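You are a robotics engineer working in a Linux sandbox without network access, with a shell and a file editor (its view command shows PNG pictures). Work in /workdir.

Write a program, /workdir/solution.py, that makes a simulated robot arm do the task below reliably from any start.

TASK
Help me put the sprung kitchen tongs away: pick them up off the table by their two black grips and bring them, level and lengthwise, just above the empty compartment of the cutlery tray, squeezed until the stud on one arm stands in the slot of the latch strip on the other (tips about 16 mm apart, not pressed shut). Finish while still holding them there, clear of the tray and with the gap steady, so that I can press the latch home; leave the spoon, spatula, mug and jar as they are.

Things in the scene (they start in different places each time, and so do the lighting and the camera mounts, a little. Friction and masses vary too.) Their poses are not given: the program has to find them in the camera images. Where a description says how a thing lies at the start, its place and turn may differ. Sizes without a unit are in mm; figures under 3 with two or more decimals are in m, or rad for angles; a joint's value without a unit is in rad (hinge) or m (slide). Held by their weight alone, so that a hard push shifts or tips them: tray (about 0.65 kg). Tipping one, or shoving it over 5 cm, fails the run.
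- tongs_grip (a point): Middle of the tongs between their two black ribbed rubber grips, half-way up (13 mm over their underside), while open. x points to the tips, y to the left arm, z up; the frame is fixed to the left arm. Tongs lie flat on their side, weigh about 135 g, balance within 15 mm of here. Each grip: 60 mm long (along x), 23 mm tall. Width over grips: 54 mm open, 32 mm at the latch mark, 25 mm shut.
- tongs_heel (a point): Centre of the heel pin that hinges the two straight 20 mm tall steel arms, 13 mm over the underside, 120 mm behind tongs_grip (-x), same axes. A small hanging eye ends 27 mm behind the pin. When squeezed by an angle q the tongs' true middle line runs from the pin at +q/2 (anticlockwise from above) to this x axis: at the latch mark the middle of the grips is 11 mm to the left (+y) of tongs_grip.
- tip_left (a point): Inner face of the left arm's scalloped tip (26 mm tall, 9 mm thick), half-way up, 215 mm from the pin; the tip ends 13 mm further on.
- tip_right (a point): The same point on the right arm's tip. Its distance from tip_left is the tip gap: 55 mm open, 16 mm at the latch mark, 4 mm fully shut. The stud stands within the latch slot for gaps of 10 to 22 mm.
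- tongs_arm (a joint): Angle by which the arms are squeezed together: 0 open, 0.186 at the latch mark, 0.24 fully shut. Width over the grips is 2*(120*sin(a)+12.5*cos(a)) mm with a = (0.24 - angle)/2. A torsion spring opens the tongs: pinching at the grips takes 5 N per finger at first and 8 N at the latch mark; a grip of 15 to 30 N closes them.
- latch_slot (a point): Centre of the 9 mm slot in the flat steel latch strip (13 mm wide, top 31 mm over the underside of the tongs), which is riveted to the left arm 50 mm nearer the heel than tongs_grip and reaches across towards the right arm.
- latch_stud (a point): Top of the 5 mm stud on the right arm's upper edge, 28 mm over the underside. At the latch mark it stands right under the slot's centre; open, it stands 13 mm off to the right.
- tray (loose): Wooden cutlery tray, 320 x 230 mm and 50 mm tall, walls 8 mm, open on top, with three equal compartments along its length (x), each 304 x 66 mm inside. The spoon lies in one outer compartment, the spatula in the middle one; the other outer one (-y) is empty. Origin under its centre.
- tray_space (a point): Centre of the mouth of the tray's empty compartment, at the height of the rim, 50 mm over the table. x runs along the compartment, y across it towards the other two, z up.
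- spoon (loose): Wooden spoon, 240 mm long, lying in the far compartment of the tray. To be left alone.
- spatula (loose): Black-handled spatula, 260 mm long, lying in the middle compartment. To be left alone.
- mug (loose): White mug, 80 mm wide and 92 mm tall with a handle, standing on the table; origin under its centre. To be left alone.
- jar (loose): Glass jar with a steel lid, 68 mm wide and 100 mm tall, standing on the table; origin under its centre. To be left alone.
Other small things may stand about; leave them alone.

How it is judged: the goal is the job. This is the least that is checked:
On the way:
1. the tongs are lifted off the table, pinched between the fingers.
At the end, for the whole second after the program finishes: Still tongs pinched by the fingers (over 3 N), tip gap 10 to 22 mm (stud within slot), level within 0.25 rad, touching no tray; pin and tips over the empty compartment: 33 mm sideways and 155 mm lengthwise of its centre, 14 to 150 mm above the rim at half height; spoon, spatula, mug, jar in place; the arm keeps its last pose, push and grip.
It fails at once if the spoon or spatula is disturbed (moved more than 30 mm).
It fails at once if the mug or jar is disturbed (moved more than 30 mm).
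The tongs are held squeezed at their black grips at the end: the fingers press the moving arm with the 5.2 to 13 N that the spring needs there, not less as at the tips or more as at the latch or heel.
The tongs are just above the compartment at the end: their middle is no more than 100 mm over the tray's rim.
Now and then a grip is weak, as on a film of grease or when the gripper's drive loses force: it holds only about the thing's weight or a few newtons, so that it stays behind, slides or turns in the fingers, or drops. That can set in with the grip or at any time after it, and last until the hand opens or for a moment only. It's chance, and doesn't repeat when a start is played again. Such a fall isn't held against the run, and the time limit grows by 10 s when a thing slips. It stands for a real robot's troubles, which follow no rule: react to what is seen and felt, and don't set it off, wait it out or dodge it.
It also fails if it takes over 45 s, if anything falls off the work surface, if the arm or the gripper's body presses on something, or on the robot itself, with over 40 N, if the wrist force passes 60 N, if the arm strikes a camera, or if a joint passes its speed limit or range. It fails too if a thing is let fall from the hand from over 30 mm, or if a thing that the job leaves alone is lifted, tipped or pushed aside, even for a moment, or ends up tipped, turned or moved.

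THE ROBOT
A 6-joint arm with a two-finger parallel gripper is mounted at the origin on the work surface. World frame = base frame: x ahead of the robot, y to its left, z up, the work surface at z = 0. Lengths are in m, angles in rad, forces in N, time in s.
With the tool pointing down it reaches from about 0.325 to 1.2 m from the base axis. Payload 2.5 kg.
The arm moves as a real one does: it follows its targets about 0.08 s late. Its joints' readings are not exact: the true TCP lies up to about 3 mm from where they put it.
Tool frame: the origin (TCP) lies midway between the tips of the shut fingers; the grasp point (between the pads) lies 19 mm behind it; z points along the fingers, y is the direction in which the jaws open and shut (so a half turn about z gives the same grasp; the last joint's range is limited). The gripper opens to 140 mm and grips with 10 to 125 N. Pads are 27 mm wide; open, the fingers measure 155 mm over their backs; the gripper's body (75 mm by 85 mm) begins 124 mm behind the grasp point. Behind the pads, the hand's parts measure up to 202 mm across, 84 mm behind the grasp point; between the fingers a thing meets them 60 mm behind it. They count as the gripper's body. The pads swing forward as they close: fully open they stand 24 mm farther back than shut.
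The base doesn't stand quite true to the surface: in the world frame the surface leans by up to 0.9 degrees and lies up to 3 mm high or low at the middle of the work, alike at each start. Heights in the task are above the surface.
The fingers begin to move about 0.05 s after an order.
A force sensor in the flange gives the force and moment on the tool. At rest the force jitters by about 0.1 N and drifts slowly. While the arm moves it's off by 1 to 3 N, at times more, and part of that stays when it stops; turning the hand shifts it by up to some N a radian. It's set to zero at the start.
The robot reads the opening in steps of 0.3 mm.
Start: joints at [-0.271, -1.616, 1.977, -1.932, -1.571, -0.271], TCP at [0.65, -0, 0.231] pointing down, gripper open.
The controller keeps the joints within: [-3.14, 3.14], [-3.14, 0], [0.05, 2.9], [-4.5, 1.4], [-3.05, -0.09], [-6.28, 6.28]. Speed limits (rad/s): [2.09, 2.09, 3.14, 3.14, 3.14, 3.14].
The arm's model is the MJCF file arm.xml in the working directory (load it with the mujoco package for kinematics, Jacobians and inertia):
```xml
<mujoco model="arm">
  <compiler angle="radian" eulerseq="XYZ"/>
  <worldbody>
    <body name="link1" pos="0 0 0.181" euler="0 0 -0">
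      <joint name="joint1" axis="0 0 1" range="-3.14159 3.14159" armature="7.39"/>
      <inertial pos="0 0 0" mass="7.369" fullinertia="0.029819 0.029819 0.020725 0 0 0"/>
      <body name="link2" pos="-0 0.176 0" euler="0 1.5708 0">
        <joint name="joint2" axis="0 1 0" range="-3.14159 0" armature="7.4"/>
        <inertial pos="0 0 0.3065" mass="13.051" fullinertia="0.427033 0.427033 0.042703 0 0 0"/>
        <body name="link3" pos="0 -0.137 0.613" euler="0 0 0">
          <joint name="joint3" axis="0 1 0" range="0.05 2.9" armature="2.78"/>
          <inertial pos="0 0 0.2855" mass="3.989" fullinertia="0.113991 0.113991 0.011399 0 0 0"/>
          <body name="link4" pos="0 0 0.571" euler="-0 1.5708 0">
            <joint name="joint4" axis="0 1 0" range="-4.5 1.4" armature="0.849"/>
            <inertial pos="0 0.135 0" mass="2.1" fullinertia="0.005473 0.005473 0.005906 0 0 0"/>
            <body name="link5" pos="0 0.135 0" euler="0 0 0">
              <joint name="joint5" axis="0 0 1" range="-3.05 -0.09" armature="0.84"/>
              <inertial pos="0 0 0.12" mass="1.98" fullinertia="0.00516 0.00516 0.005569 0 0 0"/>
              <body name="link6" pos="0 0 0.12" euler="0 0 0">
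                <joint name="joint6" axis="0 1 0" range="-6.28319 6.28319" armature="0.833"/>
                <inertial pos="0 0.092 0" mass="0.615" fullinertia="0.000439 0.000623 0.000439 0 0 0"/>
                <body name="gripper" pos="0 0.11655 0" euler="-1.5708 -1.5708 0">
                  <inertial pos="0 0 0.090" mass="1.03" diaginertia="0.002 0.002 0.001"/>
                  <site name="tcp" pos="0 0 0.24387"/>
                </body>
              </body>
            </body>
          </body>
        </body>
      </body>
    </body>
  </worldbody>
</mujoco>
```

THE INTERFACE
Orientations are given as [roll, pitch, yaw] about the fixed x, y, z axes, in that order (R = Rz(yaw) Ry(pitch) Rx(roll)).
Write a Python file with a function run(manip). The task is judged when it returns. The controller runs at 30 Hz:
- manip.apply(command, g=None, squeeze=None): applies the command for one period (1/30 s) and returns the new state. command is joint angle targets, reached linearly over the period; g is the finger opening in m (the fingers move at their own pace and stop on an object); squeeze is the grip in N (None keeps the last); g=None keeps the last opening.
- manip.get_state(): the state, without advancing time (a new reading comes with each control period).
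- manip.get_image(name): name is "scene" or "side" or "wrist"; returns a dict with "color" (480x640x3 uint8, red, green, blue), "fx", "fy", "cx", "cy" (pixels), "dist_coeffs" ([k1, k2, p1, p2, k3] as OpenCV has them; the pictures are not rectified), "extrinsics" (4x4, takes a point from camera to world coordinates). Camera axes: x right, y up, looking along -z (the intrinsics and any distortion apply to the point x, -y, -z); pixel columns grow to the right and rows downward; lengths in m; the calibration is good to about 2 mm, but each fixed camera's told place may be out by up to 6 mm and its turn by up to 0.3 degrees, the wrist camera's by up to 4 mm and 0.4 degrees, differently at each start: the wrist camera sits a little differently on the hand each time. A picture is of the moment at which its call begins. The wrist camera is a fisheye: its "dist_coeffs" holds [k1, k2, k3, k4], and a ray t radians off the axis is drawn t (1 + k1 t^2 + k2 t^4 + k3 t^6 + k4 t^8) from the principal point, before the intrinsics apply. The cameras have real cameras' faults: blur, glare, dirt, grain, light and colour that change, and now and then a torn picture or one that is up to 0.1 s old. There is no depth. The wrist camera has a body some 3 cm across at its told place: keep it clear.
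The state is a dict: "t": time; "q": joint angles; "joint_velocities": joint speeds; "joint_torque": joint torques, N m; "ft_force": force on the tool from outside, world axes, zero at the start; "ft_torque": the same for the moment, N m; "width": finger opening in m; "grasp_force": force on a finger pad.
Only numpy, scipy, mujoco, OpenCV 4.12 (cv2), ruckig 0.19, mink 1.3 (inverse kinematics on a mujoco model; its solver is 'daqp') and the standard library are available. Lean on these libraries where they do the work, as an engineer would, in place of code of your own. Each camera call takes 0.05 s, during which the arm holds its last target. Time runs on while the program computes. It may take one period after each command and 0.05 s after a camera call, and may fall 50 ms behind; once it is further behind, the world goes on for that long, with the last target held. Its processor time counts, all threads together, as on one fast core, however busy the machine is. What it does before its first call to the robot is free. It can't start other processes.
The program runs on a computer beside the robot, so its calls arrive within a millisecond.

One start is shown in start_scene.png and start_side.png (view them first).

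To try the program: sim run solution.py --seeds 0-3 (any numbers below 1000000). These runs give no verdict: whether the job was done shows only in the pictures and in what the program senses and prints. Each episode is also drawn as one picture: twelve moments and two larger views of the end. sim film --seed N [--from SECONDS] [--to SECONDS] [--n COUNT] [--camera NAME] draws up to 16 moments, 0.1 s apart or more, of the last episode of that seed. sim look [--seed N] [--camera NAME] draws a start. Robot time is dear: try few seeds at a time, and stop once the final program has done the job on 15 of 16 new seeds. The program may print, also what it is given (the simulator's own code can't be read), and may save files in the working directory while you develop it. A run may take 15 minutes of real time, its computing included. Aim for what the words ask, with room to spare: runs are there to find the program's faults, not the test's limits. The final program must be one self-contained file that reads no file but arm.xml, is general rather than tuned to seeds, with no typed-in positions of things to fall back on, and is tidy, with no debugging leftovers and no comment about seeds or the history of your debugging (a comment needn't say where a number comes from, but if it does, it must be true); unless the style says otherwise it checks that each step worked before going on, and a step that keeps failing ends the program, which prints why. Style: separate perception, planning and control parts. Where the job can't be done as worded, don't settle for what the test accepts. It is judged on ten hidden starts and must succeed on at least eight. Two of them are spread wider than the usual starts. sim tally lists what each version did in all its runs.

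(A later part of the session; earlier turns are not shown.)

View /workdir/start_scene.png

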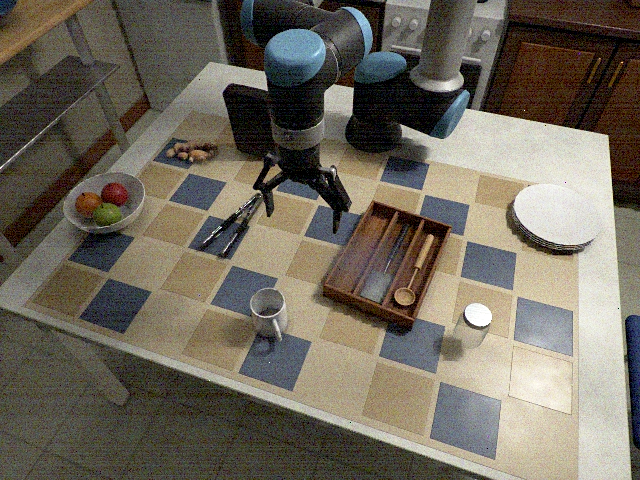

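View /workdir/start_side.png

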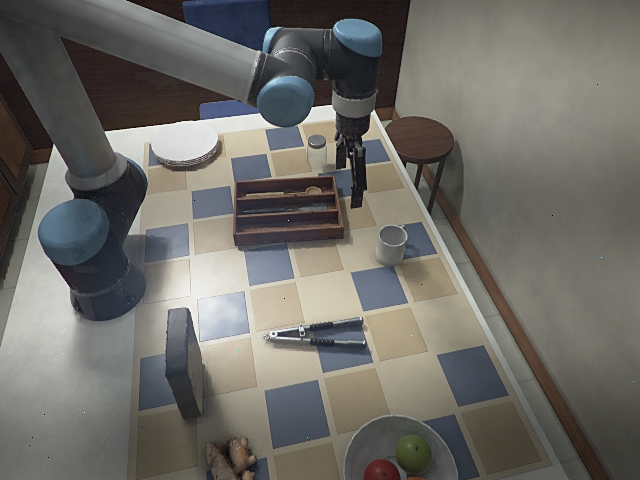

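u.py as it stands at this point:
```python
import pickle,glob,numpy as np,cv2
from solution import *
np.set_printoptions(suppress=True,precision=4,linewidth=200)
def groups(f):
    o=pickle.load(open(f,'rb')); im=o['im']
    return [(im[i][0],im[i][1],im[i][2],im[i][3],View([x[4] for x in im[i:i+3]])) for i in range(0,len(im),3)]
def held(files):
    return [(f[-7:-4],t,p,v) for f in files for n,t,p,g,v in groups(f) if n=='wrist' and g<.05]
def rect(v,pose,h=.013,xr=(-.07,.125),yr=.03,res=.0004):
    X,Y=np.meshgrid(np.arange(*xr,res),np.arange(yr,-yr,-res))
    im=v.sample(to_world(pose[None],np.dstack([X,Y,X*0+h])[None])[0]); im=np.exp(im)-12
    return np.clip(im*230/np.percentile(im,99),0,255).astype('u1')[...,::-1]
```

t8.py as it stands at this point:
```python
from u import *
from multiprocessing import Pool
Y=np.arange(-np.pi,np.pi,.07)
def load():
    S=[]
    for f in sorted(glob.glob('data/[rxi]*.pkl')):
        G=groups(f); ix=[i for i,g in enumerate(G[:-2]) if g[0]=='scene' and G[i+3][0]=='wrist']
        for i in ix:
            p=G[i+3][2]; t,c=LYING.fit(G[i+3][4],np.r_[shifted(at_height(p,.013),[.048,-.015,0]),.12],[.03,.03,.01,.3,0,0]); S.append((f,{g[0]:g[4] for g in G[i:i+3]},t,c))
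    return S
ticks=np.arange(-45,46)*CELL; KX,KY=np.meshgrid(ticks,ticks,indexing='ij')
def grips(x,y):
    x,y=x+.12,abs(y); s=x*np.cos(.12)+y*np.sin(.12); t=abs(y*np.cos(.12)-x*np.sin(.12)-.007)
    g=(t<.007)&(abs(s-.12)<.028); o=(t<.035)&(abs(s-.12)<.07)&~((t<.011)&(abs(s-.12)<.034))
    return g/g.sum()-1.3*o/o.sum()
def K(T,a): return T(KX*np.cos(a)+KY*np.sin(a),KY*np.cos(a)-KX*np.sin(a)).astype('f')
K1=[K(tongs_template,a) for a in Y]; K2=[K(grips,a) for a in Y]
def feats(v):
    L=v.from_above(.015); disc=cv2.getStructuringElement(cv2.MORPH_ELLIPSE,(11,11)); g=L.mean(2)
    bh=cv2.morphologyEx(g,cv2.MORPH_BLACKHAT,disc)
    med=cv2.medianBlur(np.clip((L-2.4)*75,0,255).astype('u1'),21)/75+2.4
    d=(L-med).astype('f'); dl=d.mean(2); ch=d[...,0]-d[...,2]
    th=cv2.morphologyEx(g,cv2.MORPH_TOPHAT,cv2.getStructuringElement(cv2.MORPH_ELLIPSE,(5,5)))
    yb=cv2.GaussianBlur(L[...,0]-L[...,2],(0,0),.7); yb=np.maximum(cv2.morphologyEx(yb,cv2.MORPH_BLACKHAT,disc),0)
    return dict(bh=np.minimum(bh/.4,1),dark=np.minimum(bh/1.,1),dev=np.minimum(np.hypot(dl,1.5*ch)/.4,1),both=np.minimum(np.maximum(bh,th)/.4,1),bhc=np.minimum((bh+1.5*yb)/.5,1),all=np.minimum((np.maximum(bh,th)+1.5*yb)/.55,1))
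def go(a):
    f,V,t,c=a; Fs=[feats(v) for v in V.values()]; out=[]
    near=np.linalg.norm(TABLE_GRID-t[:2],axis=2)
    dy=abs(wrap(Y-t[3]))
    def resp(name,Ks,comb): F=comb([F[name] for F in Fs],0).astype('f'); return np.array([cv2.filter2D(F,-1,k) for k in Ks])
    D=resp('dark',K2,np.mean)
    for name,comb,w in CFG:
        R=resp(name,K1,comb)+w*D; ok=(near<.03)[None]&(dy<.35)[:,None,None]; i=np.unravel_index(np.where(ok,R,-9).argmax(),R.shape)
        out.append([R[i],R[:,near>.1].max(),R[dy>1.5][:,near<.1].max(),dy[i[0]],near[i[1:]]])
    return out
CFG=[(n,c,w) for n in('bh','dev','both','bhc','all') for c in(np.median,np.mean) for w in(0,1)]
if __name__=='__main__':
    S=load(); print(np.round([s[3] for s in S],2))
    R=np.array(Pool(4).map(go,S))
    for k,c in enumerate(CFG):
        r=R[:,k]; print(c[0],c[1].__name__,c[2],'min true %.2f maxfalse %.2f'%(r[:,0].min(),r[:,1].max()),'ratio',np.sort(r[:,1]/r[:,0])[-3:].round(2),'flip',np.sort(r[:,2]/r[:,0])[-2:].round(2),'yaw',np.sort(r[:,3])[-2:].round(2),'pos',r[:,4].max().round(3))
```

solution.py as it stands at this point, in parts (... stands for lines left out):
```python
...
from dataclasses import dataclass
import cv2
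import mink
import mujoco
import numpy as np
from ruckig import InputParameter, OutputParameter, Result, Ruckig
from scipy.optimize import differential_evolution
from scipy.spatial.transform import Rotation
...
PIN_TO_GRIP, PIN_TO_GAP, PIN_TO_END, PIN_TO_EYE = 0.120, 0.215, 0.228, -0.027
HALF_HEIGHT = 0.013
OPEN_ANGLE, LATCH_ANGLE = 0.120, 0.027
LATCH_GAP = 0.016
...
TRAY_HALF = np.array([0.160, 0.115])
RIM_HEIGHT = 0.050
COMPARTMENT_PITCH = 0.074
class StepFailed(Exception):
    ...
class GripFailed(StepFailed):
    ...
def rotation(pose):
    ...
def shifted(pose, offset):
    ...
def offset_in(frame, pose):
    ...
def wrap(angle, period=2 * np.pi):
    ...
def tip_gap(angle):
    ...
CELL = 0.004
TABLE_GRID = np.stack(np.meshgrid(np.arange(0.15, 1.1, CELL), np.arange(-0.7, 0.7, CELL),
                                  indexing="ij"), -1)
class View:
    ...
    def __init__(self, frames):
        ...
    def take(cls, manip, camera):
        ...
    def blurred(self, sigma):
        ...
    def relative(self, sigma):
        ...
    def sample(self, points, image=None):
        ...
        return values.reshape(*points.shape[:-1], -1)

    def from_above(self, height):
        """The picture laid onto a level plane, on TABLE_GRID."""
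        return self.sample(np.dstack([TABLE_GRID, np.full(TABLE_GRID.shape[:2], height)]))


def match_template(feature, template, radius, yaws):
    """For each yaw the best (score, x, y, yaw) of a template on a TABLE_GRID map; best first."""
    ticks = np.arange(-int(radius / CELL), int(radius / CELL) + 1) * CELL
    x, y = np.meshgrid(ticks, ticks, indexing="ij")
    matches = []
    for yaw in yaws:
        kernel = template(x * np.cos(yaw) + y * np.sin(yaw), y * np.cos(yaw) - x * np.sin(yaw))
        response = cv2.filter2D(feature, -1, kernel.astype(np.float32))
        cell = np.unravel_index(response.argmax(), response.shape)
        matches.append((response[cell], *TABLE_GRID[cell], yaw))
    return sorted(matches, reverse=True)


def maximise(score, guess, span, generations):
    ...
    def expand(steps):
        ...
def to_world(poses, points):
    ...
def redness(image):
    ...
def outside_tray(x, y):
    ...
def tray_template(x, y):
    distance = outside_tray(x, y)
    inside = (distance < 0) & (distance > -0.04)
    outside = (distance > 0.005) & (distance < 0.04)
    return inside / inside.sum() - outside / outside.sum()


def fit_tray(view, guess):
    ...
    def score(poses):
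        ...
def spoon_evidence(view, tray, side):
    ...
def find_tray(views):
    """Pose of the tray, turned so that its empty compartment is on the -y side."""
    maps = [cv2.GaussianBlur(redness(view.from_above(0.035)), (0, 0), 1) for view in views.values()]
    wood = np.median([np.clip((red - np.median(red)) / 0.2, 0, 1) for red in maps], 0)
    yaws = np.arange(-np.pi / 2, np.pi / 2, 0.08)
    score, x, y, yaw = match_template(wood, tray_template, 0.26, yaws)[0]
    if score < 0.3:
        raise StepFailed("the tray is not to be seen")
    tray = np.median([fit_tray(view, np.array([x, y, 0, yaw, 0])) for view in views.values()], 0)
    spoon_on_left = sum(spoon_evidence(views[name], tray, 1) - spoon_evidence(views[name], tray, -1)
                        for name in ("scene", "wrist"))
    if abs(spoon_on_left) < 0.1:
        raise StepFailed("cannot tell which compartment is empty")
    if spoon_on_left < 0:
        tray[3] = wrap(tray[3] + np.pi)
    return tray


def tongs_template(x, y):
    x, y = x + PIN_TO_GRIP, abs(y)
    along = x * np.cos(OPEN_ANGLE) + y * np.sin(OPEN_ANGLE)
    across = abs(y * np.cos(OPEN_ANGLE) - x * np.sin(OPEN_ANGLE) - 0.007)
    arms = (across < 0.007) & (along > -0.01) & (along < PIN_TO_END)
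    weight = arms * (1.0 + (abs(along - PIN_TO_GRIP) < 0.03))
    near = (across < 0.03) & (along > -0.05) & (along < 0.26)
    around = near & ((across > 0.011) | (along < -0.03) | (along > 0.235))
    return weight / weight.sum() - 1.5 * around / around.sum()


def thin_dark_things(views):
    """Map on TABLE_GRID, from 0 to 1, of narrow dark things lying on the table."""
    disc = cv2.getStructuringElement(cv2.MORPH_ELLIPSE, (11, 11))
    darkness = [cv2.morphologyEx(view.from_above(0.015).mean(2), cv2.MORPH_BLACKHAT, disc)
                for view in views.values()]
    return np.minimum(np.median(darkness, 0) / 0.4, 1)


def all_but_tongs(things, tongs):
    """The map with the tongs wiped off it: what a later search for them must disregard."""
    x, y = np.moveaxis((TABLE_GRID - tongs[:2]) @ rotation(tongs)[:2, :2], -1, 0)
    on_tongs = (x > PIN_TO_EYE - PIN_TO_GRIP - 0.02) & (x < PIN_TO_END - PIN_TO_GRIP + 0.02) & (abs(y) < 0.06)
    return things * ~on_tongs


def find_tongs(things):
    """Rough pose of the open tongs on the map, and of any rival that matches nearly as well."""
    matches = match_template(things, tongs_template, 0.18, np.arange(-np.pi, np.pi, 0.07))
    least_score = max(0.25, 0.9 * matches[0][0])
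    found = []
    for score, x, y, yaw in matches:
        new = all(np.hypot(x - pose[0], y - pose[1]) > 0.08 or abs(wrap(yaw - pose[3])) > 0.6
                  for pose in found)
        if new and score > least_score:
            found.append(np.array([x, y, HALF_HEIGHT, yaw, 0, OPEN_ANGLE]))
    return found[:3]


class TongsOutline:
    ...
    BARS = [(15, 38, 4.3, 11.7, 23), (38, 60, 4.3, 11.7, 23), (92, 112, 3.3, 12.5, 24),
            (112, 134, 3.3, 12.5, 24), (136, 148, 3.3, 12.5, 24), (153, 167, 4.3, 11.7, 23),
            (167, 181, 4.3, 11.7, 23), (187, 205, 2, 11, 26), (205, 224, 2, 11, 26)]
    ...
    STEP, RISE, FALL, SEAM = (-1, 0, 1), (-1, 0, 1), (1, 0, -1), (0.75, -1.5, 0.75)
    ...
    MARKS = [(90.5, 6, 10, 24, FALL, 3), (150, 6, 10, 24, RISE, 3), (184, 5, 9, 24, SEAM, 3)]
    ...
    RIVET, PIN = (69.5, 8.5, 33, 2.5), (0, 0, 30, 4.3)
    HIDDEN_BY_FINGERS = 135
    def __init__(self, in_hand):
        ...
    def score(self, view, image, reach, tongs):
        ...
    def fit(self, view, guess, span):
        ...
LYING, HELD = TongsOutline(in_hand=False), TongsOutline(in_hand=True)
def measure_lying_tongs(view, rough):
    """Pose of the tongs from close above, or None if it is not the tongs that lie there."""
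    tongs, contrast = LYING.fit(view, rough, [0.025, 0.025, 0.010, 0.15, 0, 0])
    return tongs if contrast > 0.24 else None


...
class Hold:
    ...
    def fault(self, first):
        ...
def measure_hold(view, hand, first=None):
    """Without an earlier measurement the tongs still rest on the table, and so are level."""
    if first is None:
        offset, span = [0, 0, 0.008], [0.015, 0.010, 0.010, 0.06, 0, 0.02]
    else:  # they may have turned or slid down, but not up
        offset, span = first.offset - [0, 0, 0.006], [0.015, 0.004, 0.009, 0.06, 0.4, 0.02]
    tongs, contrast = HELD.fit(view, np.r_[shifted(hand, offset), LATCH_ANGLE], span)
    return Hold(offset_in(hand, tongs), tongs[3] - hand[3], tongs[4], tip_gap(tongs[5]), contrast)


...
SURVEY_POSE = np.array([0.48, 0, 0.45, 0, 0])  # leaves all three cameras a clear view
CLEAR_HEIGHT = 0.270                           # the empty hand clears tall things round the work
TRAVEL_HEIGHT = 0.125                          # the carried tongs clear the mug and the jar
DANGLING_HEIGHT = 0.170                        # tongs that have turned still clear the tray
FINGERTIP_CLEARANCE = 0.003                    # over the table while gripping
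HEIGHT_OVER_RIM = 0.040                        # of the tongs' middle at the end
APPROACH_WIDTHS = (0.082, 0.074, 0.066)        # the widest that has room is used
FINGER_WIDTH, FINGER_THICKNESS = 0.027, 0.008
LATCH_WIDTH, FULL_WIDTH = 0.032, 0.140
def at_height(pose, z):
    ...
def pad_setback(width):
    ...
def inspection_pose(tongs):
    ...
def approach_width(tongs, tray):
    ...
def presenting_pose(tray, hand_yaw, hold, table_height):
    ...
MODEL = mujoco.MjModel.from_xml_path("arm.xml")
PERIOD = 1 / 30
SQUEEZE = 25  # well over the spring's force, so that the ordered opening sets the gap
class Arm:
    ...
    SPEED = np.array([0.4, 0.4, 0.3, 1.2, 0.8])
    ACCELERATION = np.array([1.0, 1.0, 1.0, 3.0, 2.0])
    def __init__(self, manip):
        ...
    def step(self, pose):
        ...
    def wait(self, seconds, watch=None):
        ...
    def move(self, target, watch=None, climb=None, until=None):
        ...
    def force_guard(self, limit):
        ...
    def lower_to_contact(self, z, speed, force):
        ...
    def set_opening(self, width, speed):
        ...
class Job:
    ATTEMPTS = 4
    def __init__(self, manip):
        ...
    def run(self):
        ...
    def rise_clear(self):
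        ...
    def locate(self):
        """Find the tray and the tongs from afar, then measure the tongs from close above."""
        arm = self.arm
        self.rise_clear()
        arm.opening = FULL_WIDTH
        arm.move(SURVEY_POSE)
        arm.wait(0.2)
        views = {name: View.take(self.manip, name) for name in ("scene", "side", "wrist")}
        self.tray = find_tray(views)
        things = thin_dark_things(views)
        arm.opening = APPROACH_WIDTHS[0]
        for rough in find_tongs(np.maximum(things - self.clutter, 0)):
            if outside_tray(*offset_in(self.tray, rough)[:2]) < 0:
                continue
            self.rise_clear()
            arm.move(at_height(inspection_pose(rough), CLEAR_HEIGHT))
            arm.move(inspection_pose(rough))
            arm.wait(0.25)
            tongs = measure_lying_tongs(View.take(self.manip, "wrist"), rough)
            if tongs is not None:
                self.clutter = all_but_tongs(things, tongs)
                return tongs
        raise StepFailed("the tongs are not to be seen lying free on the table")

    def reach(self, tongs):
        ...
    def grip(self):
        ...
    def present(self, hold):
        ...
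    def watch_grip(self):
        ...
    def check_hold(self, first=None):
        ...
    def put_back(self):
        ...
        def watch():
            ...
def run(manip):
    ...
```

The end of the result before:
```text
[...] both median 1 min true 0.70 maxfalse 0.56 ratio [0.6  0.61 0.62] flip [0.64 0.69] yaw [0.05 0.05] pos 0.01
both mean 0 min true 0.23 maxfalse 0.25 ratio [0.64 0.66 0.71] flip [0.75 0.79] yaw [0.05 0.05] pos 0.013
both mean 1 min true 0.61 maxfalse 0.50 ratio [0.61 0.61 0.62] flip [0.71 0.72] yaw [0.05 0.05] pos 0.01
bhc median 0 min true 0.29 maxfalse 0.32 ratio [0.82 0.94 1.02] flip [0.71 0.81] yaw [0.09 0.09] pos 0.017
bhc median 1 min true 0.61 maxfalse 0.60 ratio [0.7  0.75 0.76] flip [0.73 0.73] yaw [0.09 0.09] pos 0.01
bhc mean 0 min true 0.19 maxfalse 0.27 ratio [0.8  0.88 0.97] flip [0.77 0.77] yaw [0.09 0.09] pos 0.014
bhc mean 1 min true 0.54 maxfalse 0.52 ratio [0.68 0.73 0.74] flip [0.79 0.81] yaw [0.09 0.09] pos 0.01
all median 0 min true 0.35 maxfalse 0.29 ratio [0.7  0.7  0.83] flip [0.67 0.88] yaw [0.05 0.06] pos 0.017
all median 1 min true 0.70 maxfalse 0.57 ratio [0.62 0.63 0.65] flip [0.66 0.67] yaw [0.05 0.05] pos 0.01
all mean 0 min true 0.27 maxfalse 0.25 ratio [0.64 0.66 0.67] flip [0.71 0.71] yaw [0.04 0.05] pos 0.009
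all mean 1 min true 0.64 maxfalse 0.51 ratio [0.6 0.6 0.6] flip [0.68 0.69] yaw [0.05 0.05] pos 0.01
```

```bash
cd /workdir; python - <<'E'
s=open('solution.py').read()
def rep(a,b):
    global s
    assert s.count(a)==1,a
    s=s.replace(a,b)
rep('''def match_template(feature, template, radius, yaws):
    """For each yaw the best (score, x, y, yaw) of a template on a TABLE_GRID map; best first."""''','''def match_template(maps, template, radius, yaws):
    """For each yaw the best (score, x, y, yaw), best first.

    The maps lie on TABLE_GRID; template(x, y) gives one kernel for each of them.
    """''')
rep('''        kernel = template(x * np.cos(yaw) + y * np.sin(yaw), y * np.cos(yaw) - x * np.sin(yaw))
        response = cv2.filter2D(feature, -1, kernel.astype(np.float32))
''','''        kernels = template(x * np.cos(yaw) + y * np.sin(yaw), y * np.cos(yaw) - x * np.sin(yaw))
        response = sum(cv2.filter2D(feature, -1, kernel) for feature, kernel in zip(maps, kernels))
''')
rep('''def match_template(''','''def contrast_kernel(inside, around, penalty):
    return (inside / inside.sum() - penalty * around / around.sum()).astype(np.float32)


def match_template(''')
rep("    return inside / inside.sum() - outside / outside.sum()\n","    return [contrast_kernel(inside, outside, 1.0)]\n")
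rep("match_template(wood,","match_template([wood],")
a=s.index('def tongs_template'); b=s.index('def all_but_tongs')
s=s[:a]+'''def tongs_template(x, y):
    """Kernels for the V of the open arms and for the pair of grips."""
    x, y = x + PIN_TO_GRIP, abs(y)
    along = x * np.cos(OPEN_ANGLE) + y * np.sin(OPEN_ANGLE)
    across = abs(y * np.cos(OPEN_ANGLE) - x * np.sin(OPEN_ANGLE) - 0.007)
    from_grip = abs(along - PIN_TO_GRIP)
    arms = (across < 0.007) & (along > -0.01) & (along < PIN_TO_END)
    grips = arms & (from_grip < 0.028)
    near_arms = (across < 0.03) & (along > -0.05) & (along < 0.26)
    off_arms = (across > 0.011) | (along < -0.03) | (along > 0.235)
    near_grips = (across < 0.035) & (from_grip < 0.07)
    off_grips = (across > 0.011) | (from_grip > 0.034)
    return [contrast_kernel(1.0 * arms + grips, near_arms & off_arms, 1.5),
            contrast_kernel(grips, near_grips & off_grips, 1.3)]


def thin_things(views):
    """Two maps, from 0 to 1: narrow things (steel may look dark or bright) and black narrow things."""
    wide, narrow = (cv2.getStructuringElement(cv2.MORPH_ELLIPSE, (size, size)) for size in (11, 5))
    greys = [view.from_above(0.015).mean(2) for view in views.values()]
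    dark = np.array([cv2.morphologyEx(grey, cv2.MORPH_BLACKHAT, wide) for grey in greys])
    bright = np.array([cv2.morphologyEx(grey, cv2.MORPH_TOPHAT, narrow) for grey in greys])
    return np.array([np.minimum(np.median(np.maximum(dark, bright), 0) / 0.4, 1),
                     np.minimum(dark, 1).mean(0)])


'''+s[b:]
rep("thin_dark_things(views)","thin_things(views)")
rep("max(0.25, 0.9 *","max(0.45, 0.85 *")
rep("The map with the tongs wiped off it","The maps with the tongs wiped off them")
rep("open tongs on the map,","open tongs on the maps,")
rep("[0.025, 0.025, 0.010, 0.15, 0, 0]","[0.025, 0.025, 0.012, 0.2, 0, 0]")
s=s.replace("0.06, 0, 0.02]","0.08, 0, 0.02]").replace("0.06, 0.4, 0.02]","0.08, 0.4, 0.02]")
rep('''    on_tongs = (x > PIN_TO_EYE - PIN_TO_GRIP - 0.02) & (x < PIN_TO_END - PIN_TO_GRIP + 0.02) & (abs(y) < 0.06)
    return things * ~on_tongs''','''    along = x + PIN_TO_GRIP
    return things * ((along < PIN_TO_EYE - 0.02) | (along > PIN_TO_END + 0.02) | (abs(y) > 0.06))''')
open('solution.py','w').write(s)
E
cat > t9.py <<'E'
from u import *
import time
from multiprocessing import Pool
def go(f):
    G=groups(f); ix=[i for i,g in enumerate(G[:-2]) if g[0]=='scene']; cl=0; o=[f]
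    for i in ix[:2]:
        t0=time.time(); A=thin_things({g[0]:g[4] for g in G[i:i+3]}); D=np.maximum(A-cl,0); r=find_tongs(D); dt=time.time()-t0
        o+=[len(r),round(float(match_template(D,tongs_template,.18,np.arange(-np.pi,np.pi,.07))[0][0]),2)]
        if r and G[i+3][0]=='wrist':
            t,c=LYING.fit(G[i+3][4],r[0],[0.025, 0.025, 0.012, 0.2, 0, 0]); cl=all_but_tongs(A,t); o+=[(t-r[0])[:4].round(3),round(c,2),round(dt,2)]
    return o
if __name__=='__main__':
    for r in Pool(4).map(go,sorted(glob.glob('data/[rxi]*.pkl'))): print(*r)
E
OMP_NUM_THREADS=1 python t9.py; cat solution.py; awk 'length>105' solution.py
```

```text
data/i022.pkl 1 0.86 [-0.001 -0.002 -0.006 -0.024] 0.57 0.64 1 0.88 [ 0.001  0.001 -0.006 -0.019] 0.55 0.68
data/i023.pkl 1 1.22 [ 0.007 -0.003 -0.    -0.033] 0.56 0.61 1 1.25 [ 0.005 -0.001 -0.002 -0.037] 0.54 0.64
data/i024.pkl 1 1.13 [ 0.001 -0.003 -0.001 -0.041] 0.42 0.67 1 1.17 [ 0.003 -0.002 -0.001 -0.047] 0.42 0.66
data/i025.pkl 1 0.93 [ 0.001  0.001 -0.004  0.028] 0.53 0.67 0 0.32
data/i026.pkl 1 0.71 [ 0.001  0.004 -0.002 -0.052] 0.62 0.67 1 0.72 [ 0.001  0.003 -0.003 -0.051] 0.62 0.68
data/r008.pkl 1 1.03 [ 0.005 -0.    -0.006 -0.037] 0.49 0.62
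data/r009.pkl 1 1.06 [ 0.    -0.    -0.003 -0.029] 0.55 0.65
data/r010.pkl 1 1.26 [ 0.008 -0.003  0.001 -0.007] 0.5 0.7
data/r011.pkl 1 0.98 [ 0.     0.    -0.003  0.015] 0.55 0.67
data/r012.pkl 1 1.07 [ 0.005  0.008 -0.002  0.031] 0.53 0.73
data/r013.pkl 1 1.18 [ 0.001 -0.001  0.001  0.001] 0.52 0.67
data/r016.pkl 1 0.76 [ 0.003 -0.002 -0.004  0.021] 0.54 0.7
data/r017.pkl 1 0.95 [ 0.    -0.004 -0.005  0.011] 0.61 0.71
data/r018.pkl 1 0.94 [ 0.001  0.001  0.002 -0.015] 0.52 0.7
data/r019.pkl 1 1.18 [ 0.01   0.002 -0.001 -0.009] 0.44 0.71
data/r020.pkl 1 1.26 [ 0.001  0.001 -0.008  0.031] 0.46 0.7
data/r021.pkl 1 1.26 [-0.002 -0.    -0.    -0.   ] 0.51 0.68
data/x014.pkl 1 0.88 [ 0.006 -0.    -0.001 -0.028] 0.45 0.68 0 0.33
data/x015.pkl 1 0.88 [-0.004 -0.001 -0.002 -0.006] 0.35 0.67 0 0.38
"""Pick up sprung tongs by their grips and hold them, squeezed to the latch mark, just above
the empty compartment of a cutlery tray.

Perception finds the tray and the tongs, planning turns their poses into hand poses, control
moves the arm and the fingers, and the job at the end of the file runs and checks the steps.

Units are m, rad, N and s. A pose is [x, y, z, yaw, pitch]. A hand pose is that of the TCP, with
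the fingers pointing down at zero pitch. The tongs' pose is that of the middle of their grips,
x towards the tips; a sixth number gives the angle between each arm and their middle line.
"""
from dataclasses import dataclass

import cv2
import mink
import mujoco
import numpy as np
from ruckig import InputParameter, OutputParameter, Result, Ruckig
from scipy.optimize import differential_evolution
from scipy.spatial.transform import Rotation

cv2.setNumThreads(1)

# The tongs, lengths from the heel pin.
PIN_TO_GRIP, PIN_TO_GAP, PIN_TO_END, PIN_TO_EYE = 0.120, 0.215, 0.228, -0.027
HALF_HEIGHT = 0.013
OPEN_ANGLE, LATCH_ANGLE = 0.120, 0.027
LATCH_GAP = 0.016

# The tray.
TRAY_HALF = np.array([0.160, 0.115])
RIM_HEIGHT = 0.050
COMPARTMENT_PITCH = 0.074


class StepFailed(Exception):
    """A step did not work; the job may try again."""


class GripFailed(StepFailed):
    """The tongs are not, or no longer, held as they should be."""


def rotation(pose):
    """Rotation matrix of a pose, or of each of a stack of poses."""
    return Rotation.from_euler("ZY", np.asarray(pose)[..., 3:5]).as_matrix()


def shifted(pose, offset):
    """The pose moved by an offset given in its own axes."""
    return np.r_[pose[:3] + rotation(pose) @ offset, pose[3:5]]


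def offset_in(frame, pose):
    """Position of a pose in the axes of another."""
    return (pose[:3] - frame[:3]) @ rotation(frame)


def wrap(angle, period=2 * np.pi):
    return (angle + period / 2) % period - period / 2


def tip_gap(angle):
    return 2 * (PIN_TO_GAP * np.sin(angle) + 0.002 * np.cos(angle))


# ------------------------------------------------------------------------------------ perception

CELL = 0.004
TABLE_GRID = np.stack(np.meshgrid(np.arange(0.15, 1.1, CELL), np.arange(-0.7, 0.7, CELL),
                                  indexing="ij"), -1)


class View:
    """A calibrated picture, as log colour so that contrast does not depend on the light."""

    def __init__(self, frames):
        last = frames[-1]
        self.matrix = np.array([[last["fx"], 0, last["cx"]], [0, last["fy"], last["cy"]], [0, 0, 1]])
        self.distortion = np.asarray(last["dist_coeffs"], float)
        self.fisheye = len(self.distortion) == 4
        extrinsics = np.asarray(last["extrinsics"])
        self.position = extrinsics[:3, 3]
        self.axes = extrinsics[:3, :3] * [1, -1, -1]
        a, b, c = (frame["color"] for frame in frames)
        color = np.maximum(np.minimum(a, b), np.minimum(np.maximum(a, b), c))  # median of three
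        if not self.fisheye:
            color = cv2.undistort(color, self.matrix, self.distortion)
        self.color = color.astype(np.float32) + 12
        self.image = np.log(self.color)

    @classmethod
    def take(cls, manip, camera):
        return cls([manip.get_image(camera) for _ in range(3)])

    def blurred(self, sigma):
        return cv2.GaussianBlur(self.image, (0, 0), sigma)

    def relative(self, sigma):
        """The blurred colour as a share of the colour round about."""
        return cv2.GaussianBlur(self.color, (0, 0), sigma) / cv2.blur(cv2.blur(self.color, (13, 13)), (13, 13))

    def sample(self, points, image=None):
        """Values of the picture, or of a filtered copy of it, where world points appear."""
        local = (points.reshape(-1, 3) - self.position) @ self.axes
        rays = local[:, :2] / np.maximum(local[:, 2:], 1e-3)
        if self.fisheye:
            pixels = cv2.fisheye.distortPoints(rays[None], self.matrix, self.distortion)
        else:
            pixels = rays * self.matrix.diagonal()[:2] + self.matrix[:2, 2]
        pixels = pixels.astype(np.float32).reshape(len(points), -1, 2)
        values = cv2.remap(self.image if image is None else image, pixels, None,
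                           cv2.INTER_LINEAR, borderMode=cv2.BORDER_REPLICATE)
        return values.reshape(*points.shape[:-1], -1)

    def from_above(self, height):
        """The picture laid onto a level plane, on TABLE_GRID."""
        return self.sample(np.dstack([TABLE_GRID, np.full(TABLE_GRID.shape[:2], height)]))


def contrast_kernel(inside, around, penalty):
    return (inside / inside.sum() - penalty * around / around.sum()).astype(np.float32)


def match_template(maps, template, radius, yaws):
    """For each yaw the best (score, x, y, yaw), best first.

    The maps lie on TABLE_GRID; template(x, y) gives one kernel for each of them.
    """
    ticks = np.arange(-int(radius / CELL), int(radius / CELL) + 1) * CELL
    x, y = np.meshgrid(ticks, ticks, indexing="ij")
    matches = []
    for yaw in yaws:
        kernels = template(x * np.cos(yaw) + y * np.sin(yaw), y * np.cos(yaw) - x * np.sin(yaw))
        response = sum(cv2.filter2D(feature, -1, kernel) for feature, kernel in zip(maps, kernels))
        cell = np.unravel_index(response.argmax(), response.shape)
        matches.append((response[cell], *TABLE_GRID[cell], yaw))
    return sorted(matches, reverse=True)


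def maximise(score, guess, span, generations):
    """Best (parameters, score) within guess +- span; score takes a stack of parameters."""
    guess, span = np.asarray(guess, float), np.asarray(span, float)
    free = span > 0

    def expand(steps):
        parameters = np.tile(guess, (len(steps), 1))
        parameters[:, free] += steps * span[free]
        return parameters

    best = differential_evolution(
        lambda steps: -score(expand(steps.T)), [(-1, 1)] * free.sum(), x0=np.zeros(free.sum()),
        strategy="currenttobest1bin", popsize=16, maxiter=generations, mutation=(0.4, 0.8),
        recombination=0.9, tol=0, seed=0, polish=False, vectorized=True, updating="deferred")
    return expand(best.x[None])[0], -best.fun


def to_world(poses, points):
    """Points (n or 1, ..., 3) carried along by each of n poses."""
    flat = points.reshape(len(points), -1, 3) @ rotation(poses).transpose(0, 2, 1)
    return (flat + poses[:, None, :3]).reshape(len(poses), *points.shape[1:])


def redness(image):
    return image[..., 0] - image[..., 1]


def outside_tray(x, y):
    """How far points in the tray's axes lie outside its walls; negative inside."""
    return np.maximum(abs(x) - TRAY_HALF[0], abs(y) - TRAY_HALF[1])


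def tray_template(x, y):
    distance = outside_tray(x, y)
    inside = (distance < 0) & (distance > -0.04)
    outside = (distance > 0.005) & (distance < 0.04)
    return [contrast_kernel(inside, outside, 1.0)]


def fit_tray(view, guess):
    """Refine the tray's pose on its outline, where the reddish wood ends."""
    camera = offset_in(guess, view.position)
    points = []
    for axis in (0, 1):
        for side in (-1, 1):
            wall = np.zeros((24, 3))
            wall[:, axis] = side * TRAY_HALF[axis]
            wall[:, 1 - axis] = np.linspace(-0.9, 0.9, 24) * TRAY_HALF[1 - axis]
            wall[:, 2] = 0 if side * camera[axis] > TRAY_HALF[axis] else RIM_HEIGHT
            step = 0.004 * side * np.eye(3)[axis]
            points.append([wall - step, wall + step])
    points = np.array([points])
    image = redness(view.blurred(1.0))

    def score(poses):
        red = view.sample(to_world(poses, points), image)[..., 0]
        return np.tanh((red[:, :, 0] - red[:, :, 1]) / 0.2).mean((1, 2))

    return maximise(score, guess, [0.02, 0.02, 0, 0.1, 0], 20)[0]


def spoon_evidence(view, tray, side):
    """How much something pale stands out along the middle of one outer compartment."""
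    x, y = np.meshgrid(np.linspace(-0.12, 0.12, 60), np.linspace(-0.022, 0.022, 15), indexing="ij")
    floor = np.dstack([x, y + side * COMPARTMENT_PITCH, np.full(x.shape, 0.015)])
    color = view.sample(to_world(tray[None], floor[None])[0], view.blurred(0.7))
    pale = color[..., 1] - 2 * redness(color)
    return np.percentile(pale, 90) - np.percentile(pale, 30)


def find_tray(views):
    """Pose of the tray, turned so that its empty compartment is on the -y side."""
    maps = [cv2.GaussianBlur(redness(view.from_above(0.035)), (0, 0), 1) for view in views.values()]
    wood = np.median([np.clip((red - np.median(red)) / 0.2, 0, 1) for red in maps], 0)
    yaws = np.arange(-np.pi / 2, np.pi / 2, 0.08)
    score, x, y, yaw = match_template([wood], tray_template, 0.26, yaws)[0]
    if score < 0.3:
        raise StepFailed("the tray is not to be seen")
    tray = np.median([fit_tray(view, np.array([x, y, 0, yaw, 0])) for view in views.values()], 0)
    spoon_on_left = sum(spoon_evidence(views[name], tray, 1) - spoon_evidence(views[name], tray, -1)
                        for name in ("scene", "wrist"))
    if abs(spoon_on_left) < 0.1:
        raise StepFailed("cannot tell which compartment is empty")
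    if spoon_on_left < 0:
        tray[3] = wrap(tray[3] + np.pi)
    return tray


def tongs_template(x, y):
    """Kernels for the V of the open arms and for the pair of grips."""
    x, y = x + PIN_TO_GRIP, abs(y)
    along = x * np.cos(OPEN_ANGLE) + y * np.sin(OPEN_ANGLE)
    across = abs(y * np.cos(OPEN_ANGLE) - x * np.sin(OPEN_ANGLE) - 0.007)
    from_grip = abs(along - PIN_TO_GRIP)
    arms = (across < 0.007) & (along > -0.01) & (along < PIN_TO_END)
    grips = arms & (from_grip < 0.028)
    near_arms = (across < 0.03) & (along > -0.05) & (along < 0.26)
    off_arms = (across > 0.011) | (along < -0.03) | (along > 0.235)
    near_grips = (across < 0.035) & (from_grip < 0.07)
    off_grips = (across > 0.011) | (from_grip > 0.034)
    return [contrast_kernel(1.0 * arms + grips, near_arms & off_arms, 1.5),
            contrast_kernel(grips, near_grips & off_grips, 1.3)]


def thin_things(views):
    """Two maps, from 0 to 1: narrow things (steel may look dark or bright) and black narrow things."""
    wide, narrow = (cv2.getStructuringElement(cv2.MORPH_ELLIPSE, (size, size)) for size in (11, 5))
    greys = [view.from_above(0.015).mean(2) for view in views.values()]
    dark = np.array([cv2.morphologyEx(grey, cv2.MORPH_BLACKHAT, wide) for grey in greys])
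    bright = np.array([cv2.morphologyEx(grey, cv2.MORPH_TOPHAT, narrow) for grey in greys])
    return np.array([np.minimum(np.median(np.maximum(dark, bright), 0) / 0.4, 1),
                     np.minimum(dark, 1).mean(0)])


def all_but_tongs(things, tongs):
    """The maps with the tongs wiped off them: what a later search for them must disregard."""
    x, y = np.moveaxis((TABLE_GRID - tongs[:2]) @ rotation(tongs)[:2, :2], -1, 0)
    along = x + PIN_TO_GRIP
    return things * ((along < PIN_TO_EYE - 0.02) | (along > PIN_TO_END + 0.02) | (abs(y) > 0.06))


def find_tongs(things):
    """Rough pose of the open tongs on the maps, and of any rival that matches nearly as well."""
    matches = match_template(things, tongs_template, 0.18, np.arange(-np.pi, np.pi, 0.07))
    least_score = max(0.45, 0.85 * matches[0][0])
    found = []
    for score, x, y, yaw in matches:
        new = all(np.hypot(x - pose[0], y - pose[1]) > 0.08 or abs(wrap(yaw - pose[3])) > 0.6
                  for pose in found)
        if new and score > least_score:
            found.append(np.array([x, y, HALF_HEIGHT, yaw, 0, OPEN_ANGLE]))
    return found[:3]


class TongsOutline:
    """Short pieces of the edges and marks on top of the tongs, to be fitted to a wrist picture.

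    On each arm s runs from the pin, t outwards and h up from the underside, in mm.
    """

    # Lengthwise edges: s from, s to, inner t, outer t, h.
    BARS = [(15, 38, 4.3, 11.7, 23), (38, 60, 4.3, 11.7, 23), (92, 112, 3.3, 12.5, 24),
            (112, 134, 3.3, 12.5, 24), (136, 148, 3.3, 12.5, 24), (153, 167, 4.3, 11.7, 23),
            (167, 181, 4.3, 11.7, 23), (187, 205, 2, 11, 26), (205, 224, 2, 11, 26)]
    # Weights of the samples behind, on and ahead of a piece.
    STEP, RISE, FALL, SEAM = (-1, 0, 1), (-1, 0, 1), (1, 0, -1), (0.75, -1.5, 0.75)
    # Crosswise marks: s, t from, t to, h, pattern, weight. The grips' ends and the seam behind a tip.
    MARKS = [(90.5, 6, 10, 24, FALL, 3), (150, 6, 10, 24, RISE, 3), (184, 5, 9, 24, SEAM, 3)]
    # Dark heads of the latch rivet and the heel pin, on the left arm: s, t, h, radius.
    RIVET, PIN = (69.5, 8.5, 33, 2.5), (0, 0, 30, 4.3)
    HIDDEN_BY_FINGERS = 135

    def __init__(self, in_hand):
        pieces = []  # arm, start, stop, normal, pattern, is the pattern's sign known, weight
        for arm in (1, -1):
            for s0, s1, inner, outer, h in self.BARS:
                if not in_hand or s0 > self.HIDDEN_BY_FINGERS:
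                    pieces.append((arm, (s0, outer, h), (s1, outer, h), (0, 1, 0), self.STEP, False, 1))
                    if not in_hand or arm == -1:  # the held left arm shows its inner face instead
                        pieces.append((arm, (s0, inner, h), (s1, inner, h), (0, 1, 0), self.STEP, False, 1))
            for s, t0, t1, h, pattern, weight in self.MARKS:
                if not in_hand or arm == 1 or s > self.HIDDEN_BY_FINGERS:
                    pieces.append((arm, (s, t0, h), (s, t1, h), (1, 0, 0), pattern, True, weight))
            pieces.append((arm, (228, 3.5, 25), (228, 9.5, 25), (1, 0, 0), self.STEP, False, 1))
        for *centre, radius in [self.RIVET] + ([] if in_hand else [self.PIN]):
            for normal in np.array([(1, 0, 0), (0, 1, 0), (-1, 0, 0), (0, -1, 0)]):
                rim, half = centre + radius * normal, 0.4 * radius * normal[[1, 0, 2]]
< truncated lines 326-337 >
...   y = (s * np.sin(angle) + t * np.cos(angle)) * self.arm[:, None]
        local = np.stack(np.broadcast_arrays(x, y, h - HALF_HEIGHT), -1)
        color = view.sample(to_world(tongs, local), image)
        change = np.einsum("nkpic,pk->npc", color, self.pattern) / color.shape[3]
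        contrast = np.where(self.signed, change.mean(-1), np.sqrt((change ** 2).mean(-1)))
        return np.tanh(contrast / 0.7) @ self.weight

    def fit(self, view, guess, span):
        """Best (pose, contrast) within guess +- span, first on a blurred picture."""
        soft, sharp = view.relative(1.2), view.relative(0.6)
        rough, _ = maximise(lambda tongs: self.score(view, soft, 0.0025, tongs), guess, span, 40)
        near = np.array([0.004, 0.004, 0.006, 0.025, 0.12, 0.012])
        low, high = np.maximum(rough - near, guess - span), np.minimum(rough + near, guess + span)
        return maximise(lambda tongs: self.score(view, sharp, 0.0013, tongs),
                        (low + high) / 2, (high - low) / 2, 30)


LYING, HELD = TongsOutline(in_hand=False), TongsOutline(in_hand=True)


def measure_lying_tongs(view, rough):
    """Pose of the tongs from close above, or None if it is not the tongs that lie there."""
    tongs, contrast = LYING.fit(view, rough, [0.025, 0.025, 0.012, 0.2, 0, 0])
    return tongs if contrast > 0.24 else None


@dataclass
class Hold:
    """How the tongs sit in the hand."""
    offset: np.ndarray
    yaw: float
    pitch: float
    gap: float
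    contrast: float

    def fault(self, first):
        """What is wrong with this hold, if anything, given the first one measured."""
        if self.contrast < (0.6 * first.contrast if first else 0.2):
            return "the tongs are not seen lying between the fingers"
        if abs(self.pitch) > 0.15:
            return f"the tongs have tilted by {self.pitch:.2f} rad"
        if abs(self.gap - LATCH_GAP) > 0.0045:
            return f"the tip gap is {1000 * self.gap:.1f} mm"
        if first and np.linalg.norm(self.offset - first.offset) > 0.012:
            return "the tongs have slid in the fingers"
        return None


def measure_hold(view, hand, first=None):
    """Without an earlier measurement the tongs still rest on the table, and so are level."""
    if first is None:
        offset, span = [0, 0, 0.008], [0.015, 0.010, 0.010, 0.08, 0, 0.02]
    else:  # they may have turned or slid down, but not up
        offset, span = first.offset - [0, 0, 0.006], [0.015, 0.004, 0.009, 0.08, 0.4, 0.02]
    tongs, contrast = HELD.fit(view, np.r_[shifted(hand, offset), LATCH_ANGLE], span)
    return Hold(offset_in(hand, tongs), tongs[3] - hand[3], tongs[4], tip_gap(tongs[5]), contrast)


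# -------------------------------------------------------------------------------------- planning

SURVEY_POSE = np.array([0.48, 0, 0.45, 0, 0])  # leaves all three cameras a clear view
CLEAR_HEIGHT = 0.270                           # the empty hand clears tall things round the work
TRAVEL_HEIGHT = 0.125                          # the carried tongs clear the mug and the jar
DANGLING_HEIGHT = 0.170                        # tongs that have turned still clear the tray
FINGERTIP_CLEARANCE = 0.003                    # over the table while gripping
HEIGHT_OVER_RIM = 0.040                        # of the tongs' middle at the end
APPROACH_WIDTHS = (0.082, 0.074, 0.066)        # the widest that has room is used
FINGER_WIDTH, FINGER_THICKNESS = 0.027, 0.008
LATCH_WIDTH, FULL_WIDTH = 0.032, 0.140


def at_height(pose, z):
    return np.r_[pose[:2], z, pose[3:5]]


def pad_setback(width):
    """How far behind the TCP the fingertips are: they swing on a 0.1 m link."""
    return 0.1 * (1 - np.sqrt(1 - (width / 0.2 - 0.049) ** 2))


def inspection_pose(tongs):
    """A little behind the grips, so that the wrist camera sees the tongs from end to end."""
    return at_height(shifted(tongs, [-0.035, 0.01, 0]), TRAVEL_HEIGHT)


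def approach_width(tongs, tray):
    """Opening with which the fingers fit round the grips beside the tray, or None."""
    for width in APPROACH_WIDTHS:
        corners = [shifted(tongs, [x * FINGER_WIDTH / 2, y * (width / 2 + FINGER_THICKNESS), 0])
                   for x in (-1, 1) for y in (-1, 1)]
        if min(outside_tray(*offset_in(tray, corner)[:2]) for corner in corners) > 0.005:
            return width
    return None


def presenting_pose(tray, hand_yaw, hold, table_height):
    """Hand pose that centres the tongs, lengthwise, just above the empty compartment."""
    tongs = shifted(tray, [0, -COMPARTMENT_PITCH, table_height + RIM_HEIGHT + HEIGHT_OVER_RIM])
    tongs[3] = wrap(tray[3] - hand_yaw, np.pi) + hand_yaw
    hand = shifted(tongs, [PIN_TO_GRIP - (PIN_TO_END + PIN_TO_EYE) / 2, 0, 0])
    hand[3] -= hold.yaw
    return shifted(hand, -hold.offset)


# --------------------------------------------------------------------------------------- control

MODEL = mujoco.MjModel.from_xml_path("arm.xml")
PERIOD = 1 / 30
SQUEEZE = 25  # well over the spring's force, so that the ordered opening sets the gap


class Arm:
    """Smooth straight moves of the hand, guarded by the wrist and finger forces."""

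    SPEED = np.array([0.4, 0.4, 0.3, 1.2, 0.8])
    ACCELERATION = np.array([1.0, 1.0, 1.0, 3.0, 2.0])

    def __init__(self, manip):
        self.manip = manip
        self.state = manip.get_state()
        self.joints = mink.Configuration(MODEL, np.array(self.state["q"]))
        self.task = mink.FrameTask("tcp", "site", position_cost=1.0, orientation_cost=1.0)
        self.limits = [mink.ConfigurationLimit(MODEL)]
        tcp = self.joints.get_transform_frame_to_world("tcp", "site")
        self.pose = np.r_[tcp.translation(), tcp.rotation().compute_yaw_radians(), 0]
        self.velocity, self.acceleration = np.zeros(5), np.zeros(5)
        self.opening = self.state["width"]

    def step(self, pose):
        """Order one period's pose, along with the present finger opening."""
        self.pose = np.array(pose)
        turn = mink.SO3.from_rpy_radians(np.pi, pose[4], pose[3])
        self.task.set_target(mink.SE3.from_rotation_and_translation(turn, self.pose[:3]))
        for _ in range(2):
            change = mink.solve_ik(self.joints, [self.task], 1.0, "daqp", 1e-6, limits=self.limits)
            self.joints.integrate_inplace(change, 1.0)
        self.state = self.manip.apply(self.joints.q, g=self.opening, squeeze=SQUEEZE)

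    def wait(self, seconds, watch=None):
        for _ in range(round(seconds / PERIOD)):
            self.step(self.pose)
            if watch:
                watch()

    def move(self, target, watch=None, climb=None, until=None):
        """Go to a pose. Returns False if until() ended the move early.

        An exception from watch() leaves the arm in motion; the next move takes it from there.
        """
        order, output, generator = InputParameter(5), OutputParameter(5), Ruckig(5, PERIOD)
        order.current_position, order.target_position = self.pose, target
        order.current_velocity, order.current_acceleration = self.velocity, self.acceleration
        order.max_velocity = np.r_[self.SPEED[:2], climb or self.SPEED[2], self.SPEED[3:]]
        order.max_acceleration, order.max_jerk = self.ACCELERATION, 7 * self.ACCELERATION
        while True:
            result = generator.update(order, output)
            output.pass_to_input(order)
            self.velocity, self.acceleration = output.new_velocity, output.new_acceleration
            self.step(output.new_position)
            if until and until():
                self.velocity, self.acceleration = np.zeros(5), np.zeros(5)
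                return False
            if watch:
                watch()
            if result != Result.Working:
                return True

    def force_guard(self, limit):
        """A test for move(): has the upward force on the hand grown by more than the limit?"""
        rest = self.state["ft_force"][2]
        return lambda: self.state["ft_force"][2] - rest > limit

    def lower_to_contact(self, z, speed, force):
        """Go down towards z; on contact, back off and return the height at which it was met."""
        self.wait(0.15)
        if self.move(at_height(self.pose, z), climb=speed, until=self.force_guard(force)):
            return None
        contact = self.pose[2] + 0.1 * speed
        for _ in range(2):
            self.step(at_height(self.pose, contact + 0.001))
        return contact

    def set_opening(self, width, speed):
        """Move the fingers while keeping their tips at the same height."""
        start, setback = self.pose, pad_setback(self.opening)
        periods = int(abs(width - self.opening) / speed / PERIOD) + 1
        for self.opening in np.linspace(self.opening, width, periods + 1)[1:]:
            self.step(shifted(start, [0, 0, setback - pad_setback(self.opening)]))


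# ------------------------------------------------------------------------------------------- job

class Job:
    ATTEMPTS = 4

    def __init__(self, manip):
        self.manip = manip
        self.arm = Arm(manip)
        self.clutter = 0
        self.tray = None
        self.open_width = None
        self.table_height = None
        self.pick_pose = None
        self.grip_force = None

    def run(self):
        for _ in range(self.ATTEMPTS):
            try:
                self.reach(self.locate())
                self.present(self.grip())
                return
            except GripFailed as failure:
                print(f"{self.arm.state['t']:.1f} s: {failure}")
                self.put_back()
            except StepFailed as failure:
                print(f"{self.arm.state['t']:.1f} s: {failure}")
        print(f"Giving up after {self.ATTEMPTS} attempts.")

    def rise_clear(self):
        if self.arm.pose[2] < CLEAR_HEIGHT:
            self.arm.move(at_height(self.arm.pose, CLEAR_HEIGHT))

    def locate(self):
        """Find the tray and the tongs from afar, then measure the tongs from close above."""
        arm = self.arm
        self.rise_clear()
        arm.opening = FULL_WIDTH
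        arm.move(SURVEY_POSE)
        arm.wait(0.2)
        views = {name: View.take(self.manip, name) for name in ("scene", "side", "wrist")}
        self.tray = find_tray(views)
        things = thin_things(views)
        arm.opening = APPROACH_WIDTHS[0]
        for rough in find_tongs(np.maximum(things - self.clutter, 0)):
            if outside_tray(*offset_in(self.tray, rough)[:2]) < 0:
                continue
            self.rise_clear()
            arm.move(at_height(inspection_pose(rough), CLEAR_HEIGHT))
            arm.move(inspection_pose(rough))
            arm.wait(0.25)
            tongs = measure_lying_tongs(View.take(self.manip, "wrist"), rough)
            if tongs is not None:
                self.clutter = all_but_tongs(things, tongs)
                return tongs
        raise StepFailed("the tongs are not to be seen lying free on the table")

    def reach(self, tongs):
        """Straddle the grips and feel for the table."""
        arm = self.arm
        self.open_width = approach_width(tongs, self.tray)
        if self.open_width is None:
            raise StepFailed("the tray leaves no room for the fingers round the grips")
        arm.opening, setback = self.open_width, pad_setback(self.open_width)
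        arm.move(at_height(tongs, TRAVEL_HEIGHT - 0.01))
        arm.move(at_height(tongs, 0.040 - setback))
        if arm.lower_to_contact(0.015 - setback, 0.015, 6) is not None:
            raise StepFailed("a finger came down on something")
        contact = arm.lower_to_contact(-0.012 - setback, 0.006, 3.5)
        if contact is None:
            raise StepFailed("the table was not felt")
        self.table_height = contact + setback
        arm.move(at_height(tongs, contact + FINGERTIP_CLEARANCE))

    def grip(self):
        """Squeeze the tongs to the latch mark and lift them; returns how they sit in the hand."""
        arm = self.arm
        arm.set_opening(0.060, 0.08)
        arm.set_opening(LATCH_WIDTH, 0.035)
        arm.wait(0.2)
        self.pick_pose, self.grip_force = arm.pose, arm.state["grasp_force"]
        self.watch_grip()
        hold = self.check_hold()
        arm.move(at_height(arm.pose, TRAVEL_HEIGHT), self.watch_grip)
        arm.wait(0.2, self.watch_grip)
        self.check_hold(hold)
        return hold

    def present(self, hold):
        """Carry the tongs to the compartment and make sure that they are still held right."""
        arm = self.arm
        goal = presenting_pose(self.tray, arm.pose[3], hold, self.table_height)
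        arm.move(at_height(goal, TRAVEL_HEIGHT), self.watch_grip)
        arm.move(goal, self.watch_grip)
        arm.wait(0.2, self.watch_grip)
        now = self.check_hold(hold)
        arm.wait(0.1, self.watch_grip)
        print(f"Holding the tongs over the empty compartment: tip gap {1000 * now.gap:.1f} mm, "
              f"tilt {now.pitch:.2f} rad, grip {arm.state['grasp_force']:.1f} N.")

    def watch_grip(self):
        """At the grips the spring pushes back with a steady force at the ordered opening."""
        force, width = self.arm.state["grasp_force"], self.arm.state["width"]
        steady = abs(force - self.grip_force) < 1.5 and abs(width - LATCH_WIDTH) < 0.002
        if not (steady and 5.5 < force < 12.5):
            raise GripFailed(f"the grip is off: {force:.1f} N at {1000 * width:.1f} mm")

    def check_hold(self, first=None):
        """Look at the tongs in the hand, and compare them with the first look."""
        hold = measure_hold(View.take(self.manip, "wrist"), self.arm.pose, first)
        fault = hold.fault(first)
        if fault:
            raise GripFailed(fault)
        return hold

    def put_back(self):
        """Set the tongs down where they were picked up and let go, unless they are gone."""
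        arm = self.arm

        def watch():
            if arm.state["grasp_force"] < 0.1 and arm.state["width"] < LATCH_WIDTH + 0.004:
                raise GripFailed("the tongs are out of the hand")

        try:
            if np.linalg.norm(arm.pose[:2] - self.pick_pose[:2]) > 0.02:
                arm.move(at_height(arm.pose, DANGLING_HEIGHT), watch)
                arm.move(at_height(self.pick_pose, DANGLING_HEIGHT), watch)
            arm.move(self.pick_pose, watch, climb=0.07, until=arm.force_guard(25))
            arm.wait(0.1)
            arm.set_opening(self.open_width, 0.08)
            arm.wait(0.1)
        except GripFailed as failure:
            print(f"{arm.state['t']:.1f} s: {failure}")


def run(manip):
    Job(manip).run()
        return cv2.GaussianBlur(self.color, (0, 0), sigma) / cv2.blur(cv2.blur(self.color, (13, 13)), (13, 13))
                        pieces.append((arm, (s0, inner, h), (s1, inner, h), (0, 1, 0), self.STEP, False, 1))
        self.arm, start, stop, self.normal, self.pattern, self.signed, weight = map(np.array, zip(*pieces))
```

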